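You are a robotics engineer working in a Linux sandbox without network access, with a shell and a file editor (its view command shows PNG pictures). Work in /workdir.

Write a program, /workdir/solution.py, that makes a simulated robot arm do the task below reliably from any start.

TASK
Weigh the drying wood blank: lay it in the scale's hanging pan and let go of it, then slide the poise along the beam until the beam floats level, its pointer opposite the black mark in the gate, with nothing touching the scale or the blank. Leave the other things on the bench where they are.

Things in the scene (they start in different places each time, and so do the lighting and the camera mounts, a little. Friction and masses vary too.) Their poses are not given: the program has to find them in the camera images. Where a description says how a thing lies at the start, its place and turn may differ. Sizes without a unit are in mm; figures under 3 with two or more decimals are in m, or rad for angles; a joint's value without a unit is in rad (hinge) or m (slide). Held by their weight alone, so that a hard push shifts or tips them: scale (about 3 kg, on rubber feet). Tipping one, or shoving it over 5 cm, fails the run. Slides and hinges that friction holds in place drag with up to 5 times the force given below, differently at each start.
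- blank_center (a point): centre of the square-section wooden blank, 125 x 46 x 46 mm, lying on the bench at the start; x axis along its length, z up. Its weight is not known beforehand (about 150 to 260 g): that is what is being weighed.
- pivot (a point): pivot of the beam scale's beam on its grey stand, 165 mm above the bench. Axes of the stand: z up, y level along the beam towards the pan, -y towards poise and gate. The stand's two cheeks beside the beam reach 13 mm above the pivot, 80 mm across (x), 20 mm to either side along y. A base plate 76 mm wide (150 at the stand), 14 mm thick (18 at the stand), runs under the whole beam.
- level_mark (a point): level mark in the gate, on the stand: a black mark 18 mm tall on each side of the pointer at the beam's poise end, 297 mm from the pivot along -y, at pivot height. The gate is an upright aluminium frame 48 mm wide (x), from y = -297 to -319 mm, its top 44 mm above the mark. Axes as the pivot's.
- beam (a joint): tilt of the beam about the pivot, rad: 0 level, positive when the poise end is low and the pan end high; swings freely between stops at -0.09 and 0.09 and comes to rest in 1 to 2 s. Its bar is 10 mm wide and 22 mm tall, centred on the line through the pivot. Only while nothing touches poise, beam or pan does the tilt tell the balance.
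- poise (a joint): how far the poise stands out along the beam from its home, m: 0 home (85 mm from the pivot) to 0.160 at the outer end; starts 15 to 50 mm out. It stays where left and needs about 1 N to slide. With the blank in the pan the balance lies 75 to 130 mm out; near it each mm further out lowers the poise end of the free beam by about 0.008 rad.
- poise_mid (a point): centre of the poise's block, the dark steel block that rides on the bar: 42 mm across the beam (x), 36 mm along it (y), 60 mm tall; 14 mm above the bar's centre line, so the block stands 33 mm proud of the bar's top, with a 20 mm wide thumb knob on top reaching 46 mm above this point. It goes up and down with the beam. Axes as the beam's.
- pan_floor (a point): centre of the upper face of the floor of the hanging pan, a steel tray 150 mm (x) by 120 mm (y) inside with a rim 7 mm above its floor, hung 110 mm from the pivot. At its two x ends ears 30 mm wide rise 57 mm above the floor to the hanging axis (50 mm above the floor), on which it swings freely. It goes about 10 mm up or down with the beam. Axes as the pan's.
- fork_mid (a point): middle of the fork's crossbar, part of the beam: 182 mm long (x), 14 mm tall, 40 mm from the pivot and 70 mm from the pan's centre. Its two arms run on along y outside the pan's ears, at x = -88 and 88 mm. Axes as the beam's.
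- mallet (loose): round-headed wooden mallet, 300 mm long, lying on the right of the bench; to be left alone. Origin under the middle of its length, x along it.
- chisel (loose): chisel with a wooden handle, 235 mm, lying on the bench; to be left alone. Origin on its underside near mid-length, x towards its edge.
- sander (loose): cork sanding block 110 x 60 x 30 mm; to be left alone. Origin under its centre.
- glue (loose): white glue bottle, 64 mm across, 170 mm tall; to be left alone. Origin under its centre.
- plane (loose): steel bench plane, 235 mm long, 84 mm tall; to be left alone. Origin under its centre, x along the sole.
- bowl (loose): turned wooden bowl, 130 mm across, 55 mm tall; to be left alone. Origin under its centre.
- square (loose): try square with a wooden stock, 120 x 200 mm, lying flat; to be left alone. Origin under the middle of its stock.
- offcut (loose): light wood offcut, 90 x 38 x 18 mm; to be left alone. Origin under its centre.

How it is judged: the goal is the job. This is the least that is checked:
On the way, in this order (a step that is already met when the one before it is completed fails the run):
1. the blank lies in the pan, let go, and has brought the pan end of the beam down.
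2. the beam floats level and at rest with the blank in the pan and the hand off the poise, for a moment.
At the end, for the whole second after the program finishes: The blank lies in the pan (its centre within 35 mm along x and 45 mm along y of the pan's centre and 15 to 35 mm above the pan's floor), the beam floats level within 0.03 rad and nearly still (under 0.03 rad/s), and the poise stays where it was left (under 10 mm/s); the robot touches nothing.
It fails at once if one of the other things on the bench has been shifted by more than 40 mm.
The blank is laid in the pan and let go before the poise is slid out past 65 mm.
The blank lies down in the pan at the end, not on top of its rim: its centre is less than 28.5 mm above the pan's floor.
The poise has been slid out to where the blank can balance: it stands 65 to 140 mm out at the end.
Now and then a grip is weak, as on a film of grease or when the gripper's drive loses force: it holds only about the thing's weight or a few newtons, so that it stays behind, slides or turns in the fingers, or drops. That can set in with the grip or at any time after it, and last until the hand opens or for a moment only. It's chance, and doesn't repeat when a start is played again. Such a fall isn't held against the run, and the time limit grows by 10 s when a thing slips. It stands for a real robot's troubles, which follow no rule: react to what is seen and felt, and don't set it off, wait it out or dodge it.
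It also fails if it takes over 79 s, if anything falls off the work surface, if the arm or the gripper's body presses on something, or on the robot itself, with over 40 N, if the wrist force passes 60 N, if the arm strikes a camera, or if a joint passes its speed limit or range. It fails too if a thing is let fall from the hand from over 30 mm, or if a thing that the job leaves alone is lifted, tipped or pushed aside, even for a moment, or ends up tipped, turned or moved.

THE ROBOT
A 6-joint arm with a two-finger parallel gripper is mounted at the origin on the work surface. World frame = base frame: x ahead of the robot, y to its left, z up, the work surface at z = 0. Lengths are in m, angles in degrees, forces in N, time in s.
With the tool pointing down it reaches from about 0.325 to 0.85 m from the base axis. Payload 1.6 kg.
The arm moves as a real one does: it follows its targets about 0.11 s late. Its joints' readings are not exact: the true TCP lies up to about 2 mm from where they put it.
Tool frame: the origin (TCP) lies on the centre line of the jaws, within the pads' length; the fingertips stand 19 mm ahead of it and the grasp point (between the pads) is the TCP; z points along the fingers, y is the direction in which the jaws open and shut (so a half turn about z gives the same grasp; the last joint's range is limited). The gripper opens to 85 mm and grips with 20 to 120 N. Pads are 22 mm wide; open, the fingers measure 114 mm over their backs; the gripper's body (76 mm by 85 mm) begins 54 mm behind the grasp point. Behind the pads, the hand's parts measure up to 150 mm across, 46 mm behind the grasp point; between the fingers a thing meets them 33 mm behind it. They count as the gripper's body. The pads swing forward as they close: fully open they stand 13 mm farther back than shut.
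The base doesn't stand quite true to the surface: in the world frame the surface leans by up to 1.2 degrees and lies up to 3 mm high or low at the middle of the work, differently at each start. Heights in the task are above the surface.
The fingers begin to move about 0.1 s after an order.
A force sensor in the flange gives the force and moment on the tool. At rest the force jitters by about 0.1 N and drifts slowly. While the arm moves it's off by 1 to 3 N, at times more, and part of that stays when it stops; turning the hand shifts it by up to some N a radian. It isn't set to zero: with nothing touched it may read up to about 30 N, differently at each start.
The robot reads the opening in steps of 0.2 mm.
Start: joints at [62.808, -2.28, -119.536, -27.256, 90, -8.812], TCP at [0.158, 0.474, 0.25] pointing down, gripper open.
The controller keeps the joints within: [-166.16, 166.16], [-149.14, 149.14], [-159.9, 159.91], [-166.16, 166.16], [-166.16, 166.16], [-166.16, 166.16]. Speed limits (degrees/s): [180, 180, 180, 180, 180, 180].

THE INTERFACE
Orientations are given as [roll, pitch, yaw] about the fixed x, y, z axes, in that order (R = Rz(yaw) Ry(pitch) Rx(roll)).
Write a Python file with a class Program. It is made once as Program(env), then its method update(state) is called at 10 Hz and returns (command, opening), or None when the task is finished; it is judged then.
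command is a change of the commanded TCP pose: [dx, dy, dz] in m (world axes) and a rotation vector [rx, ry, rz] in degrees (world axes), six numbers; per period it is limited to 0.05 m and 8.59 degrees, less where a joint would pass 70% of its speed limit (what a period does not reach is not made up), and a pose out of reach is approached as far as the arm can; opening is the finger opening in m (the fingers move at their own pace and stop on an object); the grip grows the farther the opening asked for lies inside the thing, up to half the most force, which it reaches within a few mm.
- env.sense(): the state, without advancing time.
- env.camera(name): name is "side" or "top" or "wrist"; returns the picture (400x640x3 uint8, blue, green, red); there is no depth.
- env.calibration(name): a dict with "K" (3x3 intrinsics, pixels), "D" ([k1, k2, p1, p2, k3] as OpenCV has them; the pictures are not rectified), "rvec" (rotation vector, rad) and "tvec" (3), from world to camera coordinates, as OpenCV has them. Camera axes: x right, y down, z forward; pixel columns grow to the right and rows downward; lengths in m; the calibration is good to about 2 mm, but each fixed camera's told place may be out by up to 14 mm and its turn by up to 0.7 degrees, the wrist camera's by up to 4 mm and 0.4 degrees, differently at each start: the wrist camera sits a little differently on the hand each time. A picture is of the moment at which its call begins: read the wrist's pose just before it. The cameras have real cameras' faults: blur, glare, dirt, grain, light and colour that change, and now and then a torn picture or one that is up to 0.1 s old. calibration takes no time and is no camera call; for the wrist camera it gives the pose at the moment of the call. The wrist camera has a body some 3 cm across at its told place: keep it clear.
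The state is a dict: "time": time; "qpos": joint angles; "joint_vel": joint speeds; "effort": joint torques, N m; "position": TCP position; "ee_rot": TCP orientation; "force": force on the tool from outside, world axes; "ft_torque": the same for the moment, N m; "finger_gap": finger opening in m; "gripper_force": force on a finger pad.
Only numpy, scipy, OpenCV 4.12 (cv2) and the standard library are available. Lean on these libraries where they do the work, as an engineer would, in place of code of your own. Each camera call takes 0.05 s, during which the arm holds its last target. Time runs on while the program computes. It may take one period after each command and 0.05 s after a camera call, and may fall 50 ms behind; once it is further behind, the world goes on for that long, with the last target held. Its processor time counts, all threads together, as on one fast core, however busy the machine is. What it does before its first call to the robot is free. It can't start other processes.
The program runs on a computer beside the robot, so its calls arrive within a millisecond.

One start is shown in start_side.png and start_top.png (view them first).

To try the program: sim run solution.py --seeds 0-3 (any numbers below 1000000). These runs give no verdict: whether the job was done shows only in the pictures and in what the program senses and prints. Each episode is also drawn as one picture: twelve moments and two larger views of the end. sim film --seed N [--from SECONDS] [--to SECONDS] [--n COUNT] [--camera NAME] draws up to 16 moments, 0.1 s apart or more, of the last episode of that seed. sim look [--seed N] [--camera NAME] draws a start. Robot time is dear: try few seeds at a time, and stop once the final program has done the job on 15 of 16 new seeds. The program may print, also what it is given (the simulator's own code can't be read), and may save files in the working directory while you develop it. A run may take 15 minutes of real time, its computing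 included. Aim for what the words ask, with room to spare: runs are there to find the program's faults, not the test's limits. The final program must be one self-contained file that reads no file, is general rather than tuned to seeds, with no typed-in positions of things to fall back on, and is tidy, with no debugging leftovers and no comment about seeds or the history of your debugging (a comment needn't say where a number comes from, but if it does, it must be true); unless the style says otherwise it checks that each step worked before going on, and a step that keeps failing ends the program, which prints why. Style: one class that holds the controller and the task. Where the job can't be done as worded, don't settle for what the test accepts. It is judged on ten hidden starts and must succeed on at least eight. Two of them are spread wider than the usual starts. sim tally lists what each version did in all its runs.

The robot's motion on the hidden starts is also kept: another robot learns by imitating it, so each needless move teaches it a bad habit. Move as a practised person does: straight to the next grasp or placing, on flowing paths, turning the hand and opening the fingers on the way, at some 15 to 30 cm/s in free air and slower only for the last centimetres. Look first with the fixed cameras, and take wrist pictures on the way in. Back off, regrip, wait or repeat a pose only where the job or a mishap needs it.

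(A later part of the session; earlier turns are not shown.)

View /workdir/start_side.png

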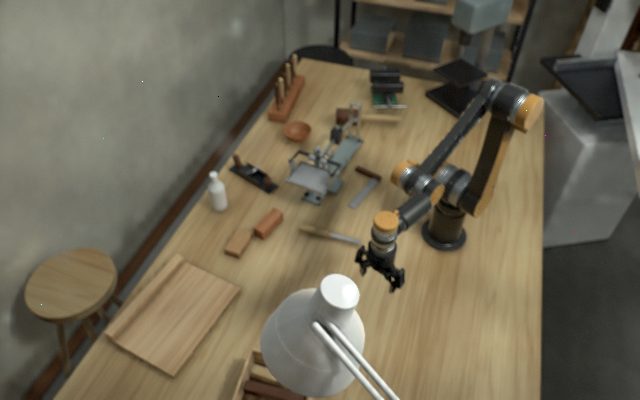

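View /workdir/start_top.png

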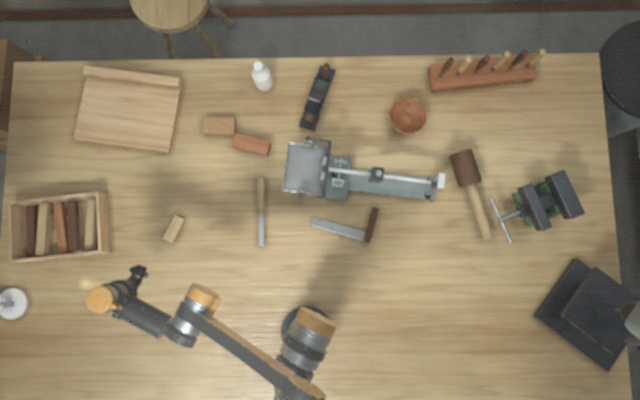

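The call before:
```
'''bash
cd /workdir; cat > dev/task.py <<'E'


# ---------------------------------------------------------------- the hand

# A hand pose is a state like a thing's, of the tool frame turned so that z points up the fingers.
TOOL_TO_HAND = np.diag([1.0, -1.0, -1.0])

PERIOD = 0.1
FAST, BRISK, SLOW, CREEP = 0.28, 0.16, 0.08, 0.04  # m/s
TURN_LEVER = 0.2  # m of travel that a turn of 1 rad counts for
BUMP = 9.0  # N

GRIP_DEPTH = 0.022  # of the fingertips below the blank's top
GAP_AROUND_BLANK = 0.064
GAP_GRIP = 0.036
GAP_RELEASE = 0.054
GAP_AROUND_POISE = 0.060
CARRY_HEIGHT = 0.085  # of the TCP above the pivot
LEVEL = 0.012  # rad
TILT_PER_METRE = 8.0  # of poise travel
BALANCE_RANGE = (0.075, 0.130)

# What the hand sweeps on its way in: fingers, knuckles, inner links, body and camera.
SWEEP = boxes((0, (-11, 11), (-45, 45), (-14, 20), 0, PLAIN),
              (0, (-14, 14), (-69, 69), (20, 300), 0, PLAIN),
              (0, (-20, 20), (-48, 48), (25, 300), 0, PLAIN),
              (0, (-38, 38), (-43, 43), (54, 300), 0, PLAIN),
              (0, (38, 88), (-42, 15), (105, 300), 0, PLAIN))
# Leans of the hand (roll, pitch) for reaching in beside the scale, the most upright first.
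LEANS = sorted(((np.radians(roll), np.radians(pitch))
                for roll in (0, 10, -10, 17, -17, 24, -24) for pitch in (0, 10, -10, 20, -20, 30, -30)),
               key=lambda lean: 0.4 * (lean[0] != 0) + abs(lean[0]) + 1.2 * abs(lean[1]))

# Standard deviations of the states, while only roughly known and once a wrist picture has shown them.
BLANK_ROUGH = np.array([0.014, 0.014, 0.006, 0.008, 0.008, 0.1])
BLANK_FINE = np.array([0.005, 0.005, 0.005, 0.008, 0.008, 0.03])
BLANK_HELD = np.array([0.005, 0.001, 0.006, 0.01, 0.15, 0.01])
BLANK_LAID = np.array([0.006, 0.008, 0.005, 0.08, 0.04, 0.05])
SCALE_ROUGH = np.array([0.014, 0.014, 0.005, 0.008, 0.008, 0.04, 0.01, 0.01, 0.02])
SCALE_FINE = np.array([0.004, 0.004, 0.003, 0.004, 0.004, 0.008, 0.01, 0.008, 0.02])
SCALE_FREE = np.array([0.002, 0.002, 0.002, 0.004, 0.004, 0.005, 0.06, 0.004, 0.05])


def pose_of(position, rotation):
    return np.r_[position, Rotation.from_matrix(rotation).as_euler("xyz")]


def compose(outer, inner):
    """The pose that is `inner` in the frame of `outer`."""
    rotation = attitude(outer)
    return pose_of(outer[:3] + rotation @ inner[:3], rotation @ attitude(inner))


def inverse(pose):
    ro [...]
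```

View /workdir/m.png

```text
seed 0: ran (17.6 s, 0.55 s of it while the program computed)
  peaks (forces smoothed over 0.04 s; joint_speed as a share of its limit): {'wrist_N': 5.44, 'joint_speed': 0.23}
  printed:
    /workdir/data/r1799218047_16363.pkl
    poise 101.3 mm (aimed 102.5), tilt -0.0921 rad
    poise 118.3 mm (aimed 121.4), tilt +0.0033 rad
    end 16.3
seed 0 drawn, picture: /workdir/pics/film_28_0.png
1 run
   0.00 calibrate_wrist pads [-1.4 -3.2  2.1  0.  -0.   0. ] n=29 0.79
0.00 [156.9 473.3 248.6] [ 8.9 -2.2 -1.1] [ 0.  0. 70.] [0. 0. 0.] 85.4/64 0N reach_blank.go 605ms
0.90 [157.5 473.3 248.7] [26.  -6.5 -3.5] [ 0.  0. 67.] [-2.1  0.9 -0.6] 85.4/64 0N reach_blank.go 1ms
1.00 [166.4 471.4 248.5] [ 43.7 -11.3  -6.7] [ 0.  0. 62.] [-1.3  0.6 -0.6] 73.2/64 0N reach_blank.go 0ms
1.10 [184.  467.2 246.3] [ 52.6 -13.7  -7.9] [ 0.  0. 58.] [-0.8  0.5 -0.5] 64.1/64 0N reach_blank.go 0ms
1.20 [208.6 461.3 243.1] [ 54.6 -14.4  -8.2] [ 0.  0. 53.] [ 1.3  1.1 -0.8] 63.9/64 0N reach_blank.go 1ms
1.30 [234.9 454.8 239.7] [ 54.9 -14.5  -8.2] [ 0.  0. 48.] [-0.4 -0.2 -0.3] 63.9/64 0N reach_blank.go 0ms
1.40 [261.5 448.2 236.3] [ 54.9 -14.5  -8.2] [ 0.  0. 44.] [ 1.3  1.4 -0.6] 63.9/64 0N reach_blank.go 0ms
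   1.50 reach_blank.go.look_at_blank blank [476.3 387.2  26.2   0.9   0.  244.3] n=24 0.96
1.50 [288.  441.6 233. ] [ 54.9 -15.   -8. ] [ 0.  0. 39.] [ 1.8  0.8 -0.2] 63.9/64 0N reach_blank.go 24ms
1.65 [319.  433.5 229.1] [ 50.6 -14.4  -7.2] [ 0.  0. 34.] [1.7 0.1 0.1] 63.9/64 0N reach_blank.go 0ms
1.75 [341.7 428.1 226.5] [ 54.5 -17.   -7.4] [ 0.  0. 29.] [ 2.2 -0.2 -1.1] 63.9/64 0N reach_blank.go 0ms
   1.85 reach_blank.go.look_at_blank blank [474.7 386.9  28.2   1.9   0.  245.3] n=26 0.92
1.85 [367.8 420.8 223.6] [ 54.9 -17.8  -6.9] [ 0.  0. 24.] [ 4.  -1.8 -0.7] 63.9/64 0N reach_blank.go 21ms
2.00 [398.9 411.  220.3] [ 50.  -16.1  -5.7] [ 0.  0. 19.] [ 2.  -2.3 -0.2] 63.9/64 0N reach_blank.go 0ms
2.10 [421.5 405.1 218.6] [ 44.7 -15.7  -9.9] [ 0.  0. 16.] [ 3.  -2.7  0.4] 63.9/64 0N reach_blank.go 0ms
2.20 [446.3 397.  216. ] [ 28.6 -10.3 -17.4] [ 0.  0. 14.] [ 2.7 -2.7  0.2] 63.9/64 0N reach_blank.go 0ms
2.30 [464.6 390.  210. ] [ 10.2  -3.4 -25.6] [ 0.  0. 14.] [ 4.7 -2.7  0.9] 63.9/64 0N reach_blank.go 0ms
2.40 [473.9 387.5 200.3] [  0.9  -0.8 -30.2] [ 0.  0. 14.] [ 5.  -3.5 -0.7] 63.9/64 0N reach_blank.go 0ms
2.50 [476.7 387.6 188.1] [ -1.9  -0.9 -32.2] [ 0.  0. 14.] [ 4.5 -3.9  0.1] 63.9/64 0N grip_blank.go 0ms
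2.60 [476.8 387.8 173.8] [ -2.   -1.  -32.2] [ 0.  0. 14.] [ 4.4 -4.3 -0. ] 63.9/64 0N grip_blank.go 0ms
2.70 [476.2 388.6 159.6] [ -1.4  -1.8 -32.1] [ 0.  0. 14.] [ 4.6 -3.4 -0.7] 63.9/64 0N grip_blank.go 1ms
2.80 [475.9 389.1 145.4] [ -1.1  -2.3 -32.1] [ 0.  0. 14.] [ 5.4 -4.3 -0.5] 63.9/64 0N grip_blank.go 0ms
2.90 [475.8 389.3 131.2] [ -1.   -2.5 -32. ] [ 0.  0. 14.] [ 5.4 -4.3  0.5] 63.9/64 0N grip_blank.go 0ms
3.00 [475.8 389.4 117. ] [ -1.1  -2.5 -32. ] [ 0.  0. 14.] [ 4.4 -5.1  0.3] 63.9/64 0N grip_blank.go 0ms
3.10 [475.9 389.4 102.9] [ -1.1  -2.5 -29.4] [ 0.  0. 14.] [ 5.2 -3.   0.6] 63.9/64 0N grip_blank.go 0ms
3.20 [475.8 389.3  89. ] [ -1.   -2.4 -24.4] [ 0.  0. 14.] [ 4.  -4.2 -0. ] 63.9/64 0N grip_blank.go 0ms
3.30 [475.7 389.3  77.4] [ -0.9  -2.4 -19. ] [ 0.  0. 14.] [ 4.5 -3.9 -0.7] 63.9/64 0N grip_blank.go 0ms
3.40 [475.4 389.1  68. ] [ -0.7  -2.2 -15.9] [ 0.  0. 14.] [ 3.9 -3.9  0.4] 63.9/64 0N grip_blank.go 1ms
3.50 [475.4 389.   60.9] [ -0.7  -2.  -13. ] [ 0.  0. 14.] [ 4.7 -3.   0. ] 63.9/64 0N grip_blank.wait 0ms
3.60 [475.4 388.7  54.8] [-0.6 -1.7 -8.9] [ 0.  0. 14.] [ 4.  -3.9 -0.8] 63.9/64 0N grip_blank.wait 0ms
3.70 [475.4 388.4  50.4] [-0.6 -1.5 -4.5] [ 0.  0. 14.] [ 4.5 -3.7 -0.1] 63.9/36 0N grip_blank 0ms
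3.80 [475.4 388.2  48.2] [-0.7 -1.3 -2.3] [ 0.  0. 14.] [ 4.6 -4.1 -0. ] 63.9/36 0N grip_blank 0ms
3.90 [475.6 388.2  47.8] [-0.8 -1.3 -1.9] [ 0.  0. 14.] [ 4.6 -4.4 -0. ] 50.9/36 0N grip_blank 0ms
4.00 [476.4 387.8  48.3] [-1.6 -0.9 -2.4] [ 0.  0. 14.] [ 4.7 -2.8  1.4] 45.0/36 63N grip_blank 1ms
4.10 [476.4 387.8  48.2] [-1.6 -0.9  2.6] [ 0.  0. 14.] [ 3.9 -3.7  3.4] 45.0/36 63N carry_blank.go 0ms
4.20 [476.1 387.7  48.2] [-1.3 -0.8 12.6] [ 0.  0. 14.] [ 5.6 -2.9  2.8] 45.0/36 63N carry_blank.go 0ms
4.30 [474.5 386.9  50.5] [ 1.2 -3.1 28.9] [ 0.  0. 14.] [ 4.8 -4.1 -4.5] 45.0/36 62N carry_blank.go 0ms
4.40 [473.8 387.1  61.1] [ 3.8 -9.7 40.5] [ 0.  0. 13.] [ 2.8 -1.6 -4.1] 45.0/36 62N carry_blank.go 0ms
4.50 [474.7 384.2  78.5] [  5.8 -16.1  48.7] [ 0.  0. 12.] [ 4.6 -3.6 -4. ] 45.0/36 62N carry_blank.go 0ms
4.60 [476.3 378.  100. ] [  6.9 -19.3  52.9] [ 0.  0. 11.] [ 5.  -2.9 -3.6] 45.0/36 62N carry_blank.go 0ms
4.70 [479.2 369.6 125. ] [  6.8 -20.3  53.7] [ 0.  0. 10.] [ 4.2 -4.5 -2.4] 45.0/36 62N carry_blank.go 0ms
4.80 [482.3 360.4 150.6] [  6.6 -20.5  53.7] [0. 0. 9.] [ 4.4 -4.2 -3.6] 45.0/36 62N carry_blank.go 0ms
4.90 [485.2 351.1 176.2] [  8.  -25.4  46.3] [ 0. -0.  7.] [ 5.2 -4.8 -2.8] 45.0/36 62N carry_blank.go 0ms
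   5.00 carry_blank.go.look_at_load blank [ -5.9   0.6 -19.5   1.2 -28.8   4.1] n=22 0.86
5.00 [488.6 341.  201. ] [ 10.6 -34.5  32.3] [0. 0. 5.] [ 5.1 -4.2 -2.2] 45.0/36 63N carry_blank.go 20ms
5.15 [494.1 323.7 222.4] [ 12.9 -41.3  14. ] [0. 0. 2.] [ 3.  -4.6 -3.7] 45.0/36 63N carry_blank.go 2ms
5.25 [499.  308.  231.3] [ 16.  -49.8   8.2] [ 0.  1. -1.] [ 3.8 -6.1 -2.2] 45.0/36 63N carry_blank.go 0ms
   5.35 carry_blank.go.look_at_load blank [ -5.7   0.2 -18.2  -0.5 -30.6   3.1] n=21 0.67
   5.35 carry_blank.go.look_at_load scale [ 517.3   42.2  164.5    2.6   -0.9 -181.3   93.1   33.     4.2] n=79 0.62
5.35 [507.6 285.6 237.7] [ 14.4 -50.4   4.6] [ 0.  1. -3.] [ 5.2 -4.4 -0.9] 45.0/36 63N carry_blank.go 40ms
5.50 [516.7 257.3 241.3] [ 11.4 -43.9   3.4] [ 0.  1. -5.] [ 4.3 -5.3 -3.3] 45.0/36 63N carry_blank.go 0ms
5.60 [522.3 238.3 243.6] [ 11.  -45.5   3.1] [ 0.  1. -7.] [ 4.6 -4.7 -2.2] 45.0/36 63N carry_blank.go 0ms
   5.70 carry_blank.go.look_at_load blank [ -5.8   0.6 -19.3   1.4 -33.    4. ] n=22 0.86
   5.70 carry_blank.go.look_at_load scale [ 518.9   43.1  166.6    2.8   -1.1 -187.2   93.6   33.     3.4] n=102 0.70
5.70 [528.4 216.8 246. ] [ 10.8 -44.4   3.7] [ 0.  2. -9.] [ 5.2 -5.7 -2.4] 45.0/36 63N carry_blank.go 50ms
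5.85 [534.5 192.1 248.2] [  9.  -33.2  -1. ] [  0.   2. -10.] [ 5.3 -5.3 -2.9] 45.0/36 63N carry_blank.go 1ms
   5.95 carry_blank.look_at_load blank [ -5.6   0.5 -19.4   1.1 -40.9   3.9] n=22 0.82
   5.95 carry_blank.look_at_load scale [ 518.5   43.6  167.4    3.3   -1.  -188.4   94.7   33.     5.2] n=109 0.65
5.95 [538.4 176.  248.6] [  7.6 -23.7  -9.7] [  0.   2. -11.] [ 6.1 -5.9 -2. ] 45.0/36 63N lower_blank.go 39ms
   6.10 lower_blank.go.look_at_load blank [-10.5   0.2 -18.5  -0.2 -37.3   1.9] n=21 0.62
   6.10 lower_blank.go.look_at_load scale [ 518.3   43.9  167.6    4.    -1.9 -185.2   94.6   33.    13.8] n=114 0.89
6.10 [544.  159.3 247.9] [  2.4  -6.9 -24.4] [  0.   2. -11.] [ 4.6 -5.4 -2.5] 45.0/36 63N lower_blank.go 45ms
6.25 [547.5 153.7 240.1] [ -0.2  -1.3 -32. ] [  0.   2. -11.] [ 4.6 -6.5 -0.7] 45.0/36 63N lower_blank.go 0ms
6.35 [547.8 153.7 226.6] [  0.8  -1.2 -34. ] [  0.   2. -11.] [ 4.8 -6.9 -1.4] 45.0/36 63N lower_blank.go 1ms
6.45 [548.2 155.  211.3] [  1.4  -2.5 -31.6] [  0.   2. -11.] [ 4.3 -5.5 -2.4] 45.0/36 63N lower_blank.go 0ms
6.55 [549.1 155.1 196.1] [  0.9  -2.5 -26.8] [  0.   2. -11.] [ 3.9 -7.1 -2.8] 45.0/36 63N lower_blank.go 0ms
6.65 [550.  154.8 183. ] [  0.1  -2.1 -21.5] [  0.   2. -11.] [ 5.7 -6.7 -3. ] 45.0/36 63N lower_blank.go 0ms
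6.75 [550.4 154.9 172.5] [ -0.4  -2.1 -16.3] [  0.   2. -11.] [ 1.6 -6.4  2.2] 45.0/36 63N lower_blank.arrive.wait 0ms
6.85 [550.9 154.8 164.9] [ -0.8  -2.  -11.2] [  0.   2. -11.] [ 5.9 -6.5 -1.3] 45.0/36 63N lower_blank.arrive.wait 0ms
6.95 [550.7 154.5 159. ] [-0.6 -1.7 -5.4] [  0.   2. -11.] [ 4.5 -6.5 -1.4] 45.0/36 63N lower_blank.arrive.wait 0ms
7.05 [550.7 154.3 156.2] [-0.7 -1.5 -2.5] [  0.   2. -11.] [ 4.9 -6.9 -1.9] 45.0/54 63N let_go 0ms
7.15 [550.9 154.2 155.7] [-0.8 -1.3 -2. ] [  0.   2. -11.] [ 4.4 -6.3 -1.4] 45.0/54 63N let_go 0ms
7.25 [551.1 154.1 155.8] [-0.8 -1.3  2.9] [  0.   2. -11.] [ 4.9 -6.1 -0.6] 53.9/54 0N leave_pan.go 0ms
7.35 [550.8 153.9 155.7] [-0.2 -1.3 13. ] [  0.   2. -11.] [ 5.9 -6.   0.2] 54.1/54 0N leave_pan.go 1ms
7.45 [549.8 153.7 158.6] [-0.5 -2.3 27.7] [  0.   2. -11.] [ 5.2 -6.6 -1.9] 54.1/60 0N leave_pan.go 0ms
7.55 [550.2 153.5 169.7] [-4.  -4.5 37.1] [  0.   1. -11.] [ 5.5 -5.8 -1.6] 54.1/60 0N leave_pan.go 0ms
7.65 [549.3 152.5 186.5] [-7.9 -7.1 43.3] [  0.   1. -11.] [ 4.8 -7.  -1.2] 59.9/60 0N leave_pan.go 0ms
7.75 [546.5 150.2 206.8] [-8.4 -7.2 38.5] [  0.   0. -11.] [ 4.7 -6.4 -0.8] 59.9/60 0N leave_pan 0ms
   7.85 leave_pan.look_at_pan scale [ 517.7   43.5  166.8    4.1   -0.5 -183.8  -86.8   33.   -24. ] n=121 0.87
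   7.85 leave_pan.look_at_pan blank [ 539.8  155.2  131.     5.4  -13.4 -143.7] n=10 0.90
7.85 [542.8 147.3 228.4] [ -8.  -14.2  25.2] [  0.  -0. -11.] [ 5.9 -6.4  0.3] 59.9/60 0N balance.reach_poise.go 53ms
8.00 [538.6 143.5 246.7] [ -7.1 -28.    8.2] [  0.  -0. -11.] [ 4.4 -5.5 -1.1] 59.9/60 0N balance.reach_poise.go 2ms
8.10 [536.6 133.6 254.7] [-10.1 -44.6   2.1] [  0.  -0. -11.] [ 5.7 -4.9  0.9] 59.9/60 0N balance.reach_poise.go 0ms
8.20 [532.8 115.7 257.1] [-11.3 -53.2   1.7] [  0.  -0. -11.] [ 4.4 -4.9  0.3] 59.9/60 0N balance.reach_poise.go 0ms
8.30 [528.3  91.2 258.9] [-11.7 -55.1   1.7] [  0.  -0. -11.] [ 5.9 -6.1 -0.4] 59.9/60 0N balance.reach_poise.go 0ms
8.40 [523.4  64.8 260.9] [-11.9 -55.2   1.6] [  0.  -0. -11.] [ 5.  -6.3  0.6] 59.9/60 0N balance.reach_poise.go 0ms
8.50 [518.4  38.2 262.9] [-11.9 -55.    1.6] [  0.  -0. -11.] [ 5.4 -5.4 -0.3] 59.9/60 0N balance.reach_poise.go 0ms
   8.60 balance.reach_poise.go.look.look_at_beam scale [ 516.5   43.7  167.9    5.5   -3.  -181.7  -82.6   41.6  -27.6] n=186 0.87
8.60 [513.5  11.7 264.8] [-11.5 -52.    1.4] [  0.  -0. -11.] [ 5.7 -7.2 -0.7] 59.9/60 0N balance.reach_poise.go 45ms
8.75 [507.5 -18.6 266.9] [ -9.8 -42.1   0.8] [  0.  -0. -10.] [ 5.8 -4.7 -0.5] 59.9/60 0N balance.reach_poise.go 0ms
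8.85 [503.6 -38.3 268.4] [ -8.5 -34.1   0.3] [  0.  -0. -10.] [ 4.5 -5.6 -0.9] 60.1/60 0N balance.reach_poise 0ms
   8.95 balance.reach_poise.look_at_beam scale [ 515.5   43.6  168.     6.2   -2.9 -181.3  -80.8   42.9  -35.1] n=184 0.84
8.95 [499.4 -58.9 269.9] [ -5.7 -19.4  -5.2] [  0.  -0. -10.] [ 3.5 -8.1 -0.5] 60.1/60 0N balance.slide_poise.go 43ms
9.10 [495.7 -72.9 269.9] [ -2.2  -5.7 -14.1] [  0.  -0. -10.] [ 5.  -6.1 -0.3] 60.1/60 0N balance.slide_poise.go 0ms
9.20 [494.7 -76.8 266.6] [ -1.4  -2.  -24.2] [  0.  -0. -10.] [ 5.3 -7.2  1. ] 60.1/60 0N balance.slide_poise.go 0ms
9.30 [494.3 -77.7 257.9] [ -1.3  -1.4 -28.8] [  0.  -0. -10.] [ 5.1 -6.9  0.3] 60.1/60 0N balance.slide_poise.go 0ms
9.40 [494.1 -77.1 245.2] [ -1.6  -4.1 -25.1] [  0.  -0. -10.] [ 4.2 -7.2  0.9] 60.1/60 0N balance.slide_poise.go 0ms
9.50 [493.8 -76.6 232.5] [ -2.1  -8.3 -16.9] [  0.  -0. -10.] [ 4.7 -6.  -0.4] 60.1/60 0N balance.slide_poise.go 0ms
9.60 [493.2 -78.6 223.4] [ -2.6 -12.4  -7.7] [  0.  -0. -10.] [ 5.6 -6.9  0.7] 60.1/60 0N balance.slide_poise.go 0ms
9.70 [492.4 -82.8 218.8] [ -3.1 -15.   -2.6] [  0.  -0. -10.] [ 5.3 -6.3 -0.6] 60.1/60 0N balance.slide_poise.go 1ms
9.80 [491.6 -89.  218. ] [ -3.5 -16.   -1.3] [  0.  -0. -10.] [ 5.4 -5.7  0.1] 60.1/60 0N balance.slide_poise.go 0ms
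9.90 [490.4 -95.4 218. ] [ -3.7 -16.8  -0.8] [  0.  -0. -10.] [ 5.1 -1.8 -0.3] 60.1/60 2N balance.slide_poise.go 0ms
10.00 [ 488.9 -102.5  218. ] [ -3.5 -16.9  -0.2] [  0.  -0. -10.] [ 6.2 -2.1 -1.1] 60.1/60 2N balance.slide_poise.go 0ms
10.10 [ 487.3 -109.9  218.1] [ -3.2 -16.8   0.2] [  0.  -0. -10.] [ 8.8 -2.5 -0.1] 60.1/60 2N balance.slide_poise.go 0ms
10.20 [ 485.9 -117.5  218.7] [ -3.2 -16.4   0.2] [  0.  -0. -10.] [ 6.7 -2.5 -1.8] 60.1/60 2N balance.slide_poise.go 0ms
10.30 [ 484.6 -124.9  219.5] [ -2.9 -14.7  -0.1] [  0.  -0. -10.] [ 6.6 -2.6 -0.6] 60.1/60 2N balance.slide_poise.go 0ms
10.40 [ 483.3 -132.   220.1] [ -2.3 -11.7  -0.5] [  0.  -0. -10.] [ 5.3 -1.6 -1.1] 60.1/60 2N balance.slide_poise.go 0ms
10.50 [ 482.2 -137.8  220.6] [-1.8 -8.5 -0.8] [  0.  -0. -10.] [ 4.5 -2.2 -0.7] 60.1/60 2N balance.slide_poise.go 0ms
10.60 [ 481.4 -142.1  220.9] [-1.3 -6.  -0.9] [  0.  -0. -10.] [ 4.3 -2.4 -0.6] 60.1/60 2N balance.slide_poise.wait 0ms
10.70 [ 480.9 -144.9  221.1] [-1.  -4.1 -1.1] [  0.  -0. -10.] [ 3.8 -2.1 -0.7] 60.1/60 2N balance.slide_poise.wait 0ms
10.80 [ 480.6 -146.7  221.3] [-0.6 -2.3 -1.2] [  0.  -0. -10.] [ 2.1 -2.1 -1.1] 60.1/60 2N balance.slide_poise.wait 0ms
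10.90 [ 480.5 -147.6  221.4] [-0.6 -1.4 -1.4] [  0.  -0. -10.] [ 2.3 -1.7 -0.6] 60.1/60 2N balance.slide_poise.wait 0ms
11.00 [ 480.6 -147.8  221.6] [ 0.1  2.5 -1.5] [  0.  -0. -10.] [ 2.7 -1.6 -1.7] 60.1/60 2N balance.slide_poise.go 0ms
11.10 [ 480.7 -147.7  221.6] [ 0.5  5.1 -1.7] [  0.  -0. -10.] [ 4. -5. -1.] 60.1/60 1N balance.slide_poise.go 0ms
11.20 [ 481.1 -146.7  221.9] [ 0.5  6.7 -2.1] [  0.  -0. -10.] [ 4.6 -6.2 -0.8] 60.1/60 0N balance.slide_poise.arrive.wait 0ms
11.30 [ 482.  -143.6  221.9] [-0.6  2.5 -2.2] [  0.  -0. -10.] [ 4.3 -6.9 -0.1] 60.1/60 0N balance.slide_poise.arrive.wait 1ms
11.40 [ 483.  -140.7  222.1] [-1.6 -0.4 -2.4] [  0.  -0. -10.] [ 4.9 -6.6  0.4] 60.1/60 0N balance.slide_poise.arrive.wait 0ms
   11.50 balance.read_beam.look_at_beam scale [ 514.2   44.1  167.6    9.5   -2.6 -180.4  -93.5  101.9  -35.1] n=159 0.86
11.50 [ 482.8 -140.3  221.8] [-1.4 -0.7 -2.1] [  0.  -0. -10.] [ 4.8 -6.6 -0.7] 60.1/60 0N balance.read_beam 49ms
   11.65 balance.read_beam.look_at_beam scale [ 513.8   43.7  167.6   11.7   -2.9 -179.7  -93.   101.3  -35.1] n=159 0.88
11.65 [ 482.5 -140.1  221.5] [-1.1 -0.9 -1.9] [  0.  -0. -10.] [ 5.  -6.4  0.2] 60.1/60 0N balance.read_beam 42ms
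   11.80 balance.read_beam.look_at_beam scale [ 513.4   43.2  167.5   14.    -3.2 -179.8  -91.1  100.4  -35.1] n=159 0.87
11.80 [ 482.4 -140.   221.4] [-1.2  0.2 -1.4] [  1.  -0. -10.] [ 5.6 -6.6  0.1] 60.1/60 0N balance.slide_poise.go 47ms
11.95 [ 482.2 -139.7  221.5] [-1.8 -0.5 -1.2] [  1.  -0. -10.] [ 5.9 -6.9 -0.7] 60.1/60 0N balance.slide_poise.go 0ms
12.05 [ 482.2 -139.1  222.1] [-2.7 -3.4 -1.5] [  1.  -0. -10.] [ 4.9 -7.  -0.7] 60.1/60 0N balance.slide_poise.go 0ms
12.15 [ 481.6 -139.   222.3] [-3.2 -9.3 -1.6] [  1.  -0. -10.] [ 5.9 -6.7 -0.4] 60.1/60 0N balance.slide_poise.go 0ms
12.25 [ 480.5 -141.4  222.3] [ -3.1 -12.7  -1.3] [  1.  -0. -10.] [ 5.1 -5.2  0.1] 60.1/60 0N balance.slide_poise.go 1ms
12.35 [ 478.8 -146.2  222. ] [ -2.4 -13.1  -0.6] [  1.  -0. -10.] [ 5.4 -5.6  0.1] 60.1/60 0N balance.slide_poise.go 0ms
12.45 [ 477.7 -151.1  222.2] [ -2.1 -12.8  -0.5] [  1.  -0. -10.] [ 5.7 -2.3 -1. ] 60.1/60 2N balance.slide_poise.go 1ms
12.55 [ 476.8 -156.6  222.7] [ -1.7 -10.   -0.7] [  1.  -0. -10.] [ 4.7 -1.7 -0.7] 60.1/60 2N balance.slide_poise.wait 0ms
12.65 [ 476.  -161.3  222.9] [-1.1 -6.5 -0.8] [  1.  -0. -10.] [ 3.3 -1.9 -1.2] 60.1/60 2N balance.slide_poise.wait 1ms
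12.75 [ 475.5 -164.4  223.1] [-0.6 -3.4 -1. ] [  1.  -0. -10.] [ 2.1 -1.9 -0.8] 60.1/60 2N balance.slide_poise.wait 0ms
12.85 [ 475.4 -166.1  223.4] [-0.5 -1.8 -1.3] [  1.  -0. -10.] [ 2.5 -2.1 -1.1] 60.1/60 2N balance.slide_poise.wait 0ms
12.95 [ 475.5 -166.5  223.6] [ 0.1  2.4 -1.4] [  1.  -0. -10.] [ 2.4 -2.4 -1.4] 60.1/60 2N balance.slide_poise.go 0ms
13.05 [ 475.5 -166.5  223.6] [ 0.5  4.7 -2.5] [  1.  -0. -10.] [ 4.1 -4.4 -1. ] 60.1/60 1N balance.slide_poise.go 0ms
13.15 [ 475.9 -165.4  223.8] [ 0.5  6.1 -3.6] [  1.  -0. -10.] [ 5.8 -6.6 -0.3] 60.1/60 0N balance.slide_poise.arrive.wait 0ms
13.25 [ 477.2 -162.9  224.2] [-1.   2.4 -5. ] [  1.  -0. -10.] [ 4.7 -7.  -0.2] 60.1/60 0N balance.slide_poise.arrive.wait 1ms
13.35 [ 477.7 -160.   223.2] [-1.5 -0.6 -4. ] [  1.  -0. -10.] [ 4.8 -6.7  0.4] 60.1/60 0N balance.slide_poise.arrive.wait 0ms
   13.45 balance.read_beam.look_at_beam scale [ 513.    42.9  166.8   13.8   -2.4 -180.7  -45.   119.1  -35.1] n=147 0.88
13.45 [ 477.5 -159.6  222.2] [-1.3 -0.9 -3.1] [  1.  -0. -10.] [ 4.  -6.1  0.5] 60.1/60 0N balance.read_beam 43ms
   13.60 balance.read_beam.look_at_beam scale [ 512.8   42.6  166.1   13.6   -2.1 -181.2  -19.3  118.4  -35.1] n=149 0.87
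13.60 [ 477.2 -159.5  221.5] [-1.  -1.  -2.3] [  1.  -0. -10.] [ 4.5 -6.7  0.3] 60.1/60 0N balance.read_beam 46ms
   13.75 balance.read_beam.look_at_beam scale [ 512.6   42.6  166.    13.3   -2.8 -180.9    1.8  118.2  -35.1] n=146 0.87
13.75 [ 477.1 -159.5  221.1] [-0.9 -1.1 -2. ] [  1.  -0. -10.] [ 4.7 -6.8  0.1] 60.1/60 0N balance.read_beam 44ms
   13.90 balance.read_beam.look_at_beam scale [ 512.7   42.8  166.    12.4   -3.6 -180.7   14.2  118.6  -35.1] n=146 0.88
13.90 [ 477.1 -159.4  221. ] [-0.9 -1.2 -1.8] [  1.  -0. -10.] [ 4.8 -6.5  0.4] 60.1/60 0N balance.read_beam 41ms
   14.05 balance.read_beam.look_at_beam scale [ 512.8   42.8  165.9   11.9   -4.4 -180.5   20.2  118.8  -35.1] n=148 0.88
14.05 [ 477.  -159.4  220.9] [-0.8 -1.2 -1.7] [  1.  -0. -10.] [ 4.5 -6.3  0.2] 60.1/60 0N balance.read_beam 46ms
   14.20 balance.read_beam.look_at_beam scale [ 512.7   42.8  165.8   11.5   -4.5 -180.5   21.7  118.8  -35.1] n=148 0.88
14.20 [ 477.  -159.4  220.9] [-0.8 -1.2 -1.7] [  1.  -0. -10.] [ 5.  -6.4  0.2] 60.1/60 0N balance.read_beam 41ms
   14.35 balance.read_beam.look_at_beam scale [ 512.7   42.8  165.8   11.2   -4.4 -180.4   19.8  118.7  -35.1] n=148 0.89
14.35 [ 477.  -159.4  220.9] [-0.8 -1.2 -1.7] [  1.  -0. -10.] [ 4.8 -6.7  0.4] 60.1/60 0N balance.read_beam 39ms
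   14.50 balance.read_beam.look_at_beam scale [ 512.7   42.9  165.8   11.1   -4.6 -180.3   15.8  118.7  -35.1] n=148 0.87
14.50 [ 477.  -159.4  220.9] [-0.8 -1.2 -1.7] [  1.  -0. -10.] [ 4.7 -6.3  0.2] 60.1/60 0N balance.read_beam 49ms
   14.65 balance.read_beam.look_at_beam scale [ 512.7   42.8  165.8   11.4   -5.4 -180.4   11.5  118.6  -35.1] n=147 0.88
14.65 [ 477.  -159.4  220.9] [-0.8 -1.1 -1.7] [  1.  -0. -10.] [ 4.7 -6.6  0.2] 60.1/60 0N balance.read_beam 43ms
   14.80 balance.read_beam.look_at_beam scale [ 512.6   42.8  165.8   11.7   -5.7 -180.5    8.1  118.4  -35.1] n=147 0.87
14.80 [ 477.  -159.4  220.9] [-0.8 -1.2 -1.7] [  1.  -0. -10.] [ 4.7 -6.7  0.1] 60.1/60 0N balance.read_beam 41ms
   14.95 balance.read_beam.look_at_beam scale [ 512.6   42.7  165.9   12.1   -6.1 -180.6    5.4  118.4  -35.1] n=147 0.88
14.95 [ 477.  -159.4  220.9] [-0.8 -1.2 -1.7] [  1.  -0. -10.] [ 4.7 -6.6 -0. ] 60.1/60 0N balance.read_beam 46ms
   15.10 balance.read_beam.look_at_beam scale [ 512.6   42.7  165.8   12.2   -6.2 -180.7    3.6  118.3  -35.1] n=147 0.88
15.10 [ 477.  -159.4  220.9] [-0.8 -1.2 -1.7] [  1.  -0. -10.] [ 5.1 -6.3  0.3] 60.1/60 0N balance.read_beam 43ms
   15.25 balance.read_beam.look_at_beam scale [ 512.6   42.7  165.8   12.3   -6.4 -180.7    2.7  118.3  -35.1] n=147 0.88
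15.25 [ 477.  -159.4  220.9] [-0.8 -1.2 -1.7] [  1.  -0. -10.] [ 4.8 -6.5  0.5] 60.1/60 0N balance.read_beam 46ms
   15.40 balance.read_beam.look_at_beam scale [ 512.6   42.7  165.8   12.6   -6.6 -180.8    2.9  118.2  -35.1] n=147 0.88
15.40 [ 477.  -159.4  220.9] [-0.8 -1.1 -1.7] [  1.  -0. -10.] [ 4.7 -6.6  0.2] 60.1/60 0N balance.read_beam 43ms
   15.55 balance.read_beam.look_at_beam scale [ 512.6   42.6  165.8   12.7   -6.6 -180.9    3.7  118.3  -35.1] n=147 0.88
15.55 [ 477.  -159.4  220.9] [-0.8 -1.2  2.5] [  1.  -0. -10.] [ 4.8 -6.9  0. ] 60.1/60 0N go 39ms
15.70 [ 476.8 -159.3  220.7] [-0.7 -1.4 10.9] [  1.  -0. -10.] [ 5.2 -6.7  1. ] 60.1/60 0N go 0ms
15.80 [ 475.9 -158.9  223.1] [ 0.1 -2.  21. ] [  1.  -0. -10.] [ 4.9 -6.1 -1.4] 60.1/60 0N go 0ms
15.90 [ 476.4 -159.2  232.2] [-0.4 -1.9 24.5] [  1.  -0. -10.] [ 5.4 -6.2 -1.3] 60.1/60 0N go 0ms
16.00 [ 476.7 -159.3  244.2] [-0.8 -1.8 20.8] [  1.  -0. -10.] [ 5.  -6.6  0.1] 60.1/60 0N arrive.wait 0ms
16.10 [ 476.9 -159.4  256.1] [-1.  -1.8 13.1] [  1.  -0. -10.] [ 5.6 -6.5 -0.1] 60.1/60 0N arrive.wait 0ms
16.20 [ 476.9 -159.4  264.7] [-1.  -1.8  4.5] [  1.  -0. -10.] [ 5.1 -7.1 -0.5] 60.1/60 0N arrive.wait 0ms
16.30 [ 476.9 -159.4  269.3] [-1.  -1.8 -0.1] [  1.  -0. -10.] [ 5.1 -7.  -0.5] 60.1/60 0N  0ms
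```

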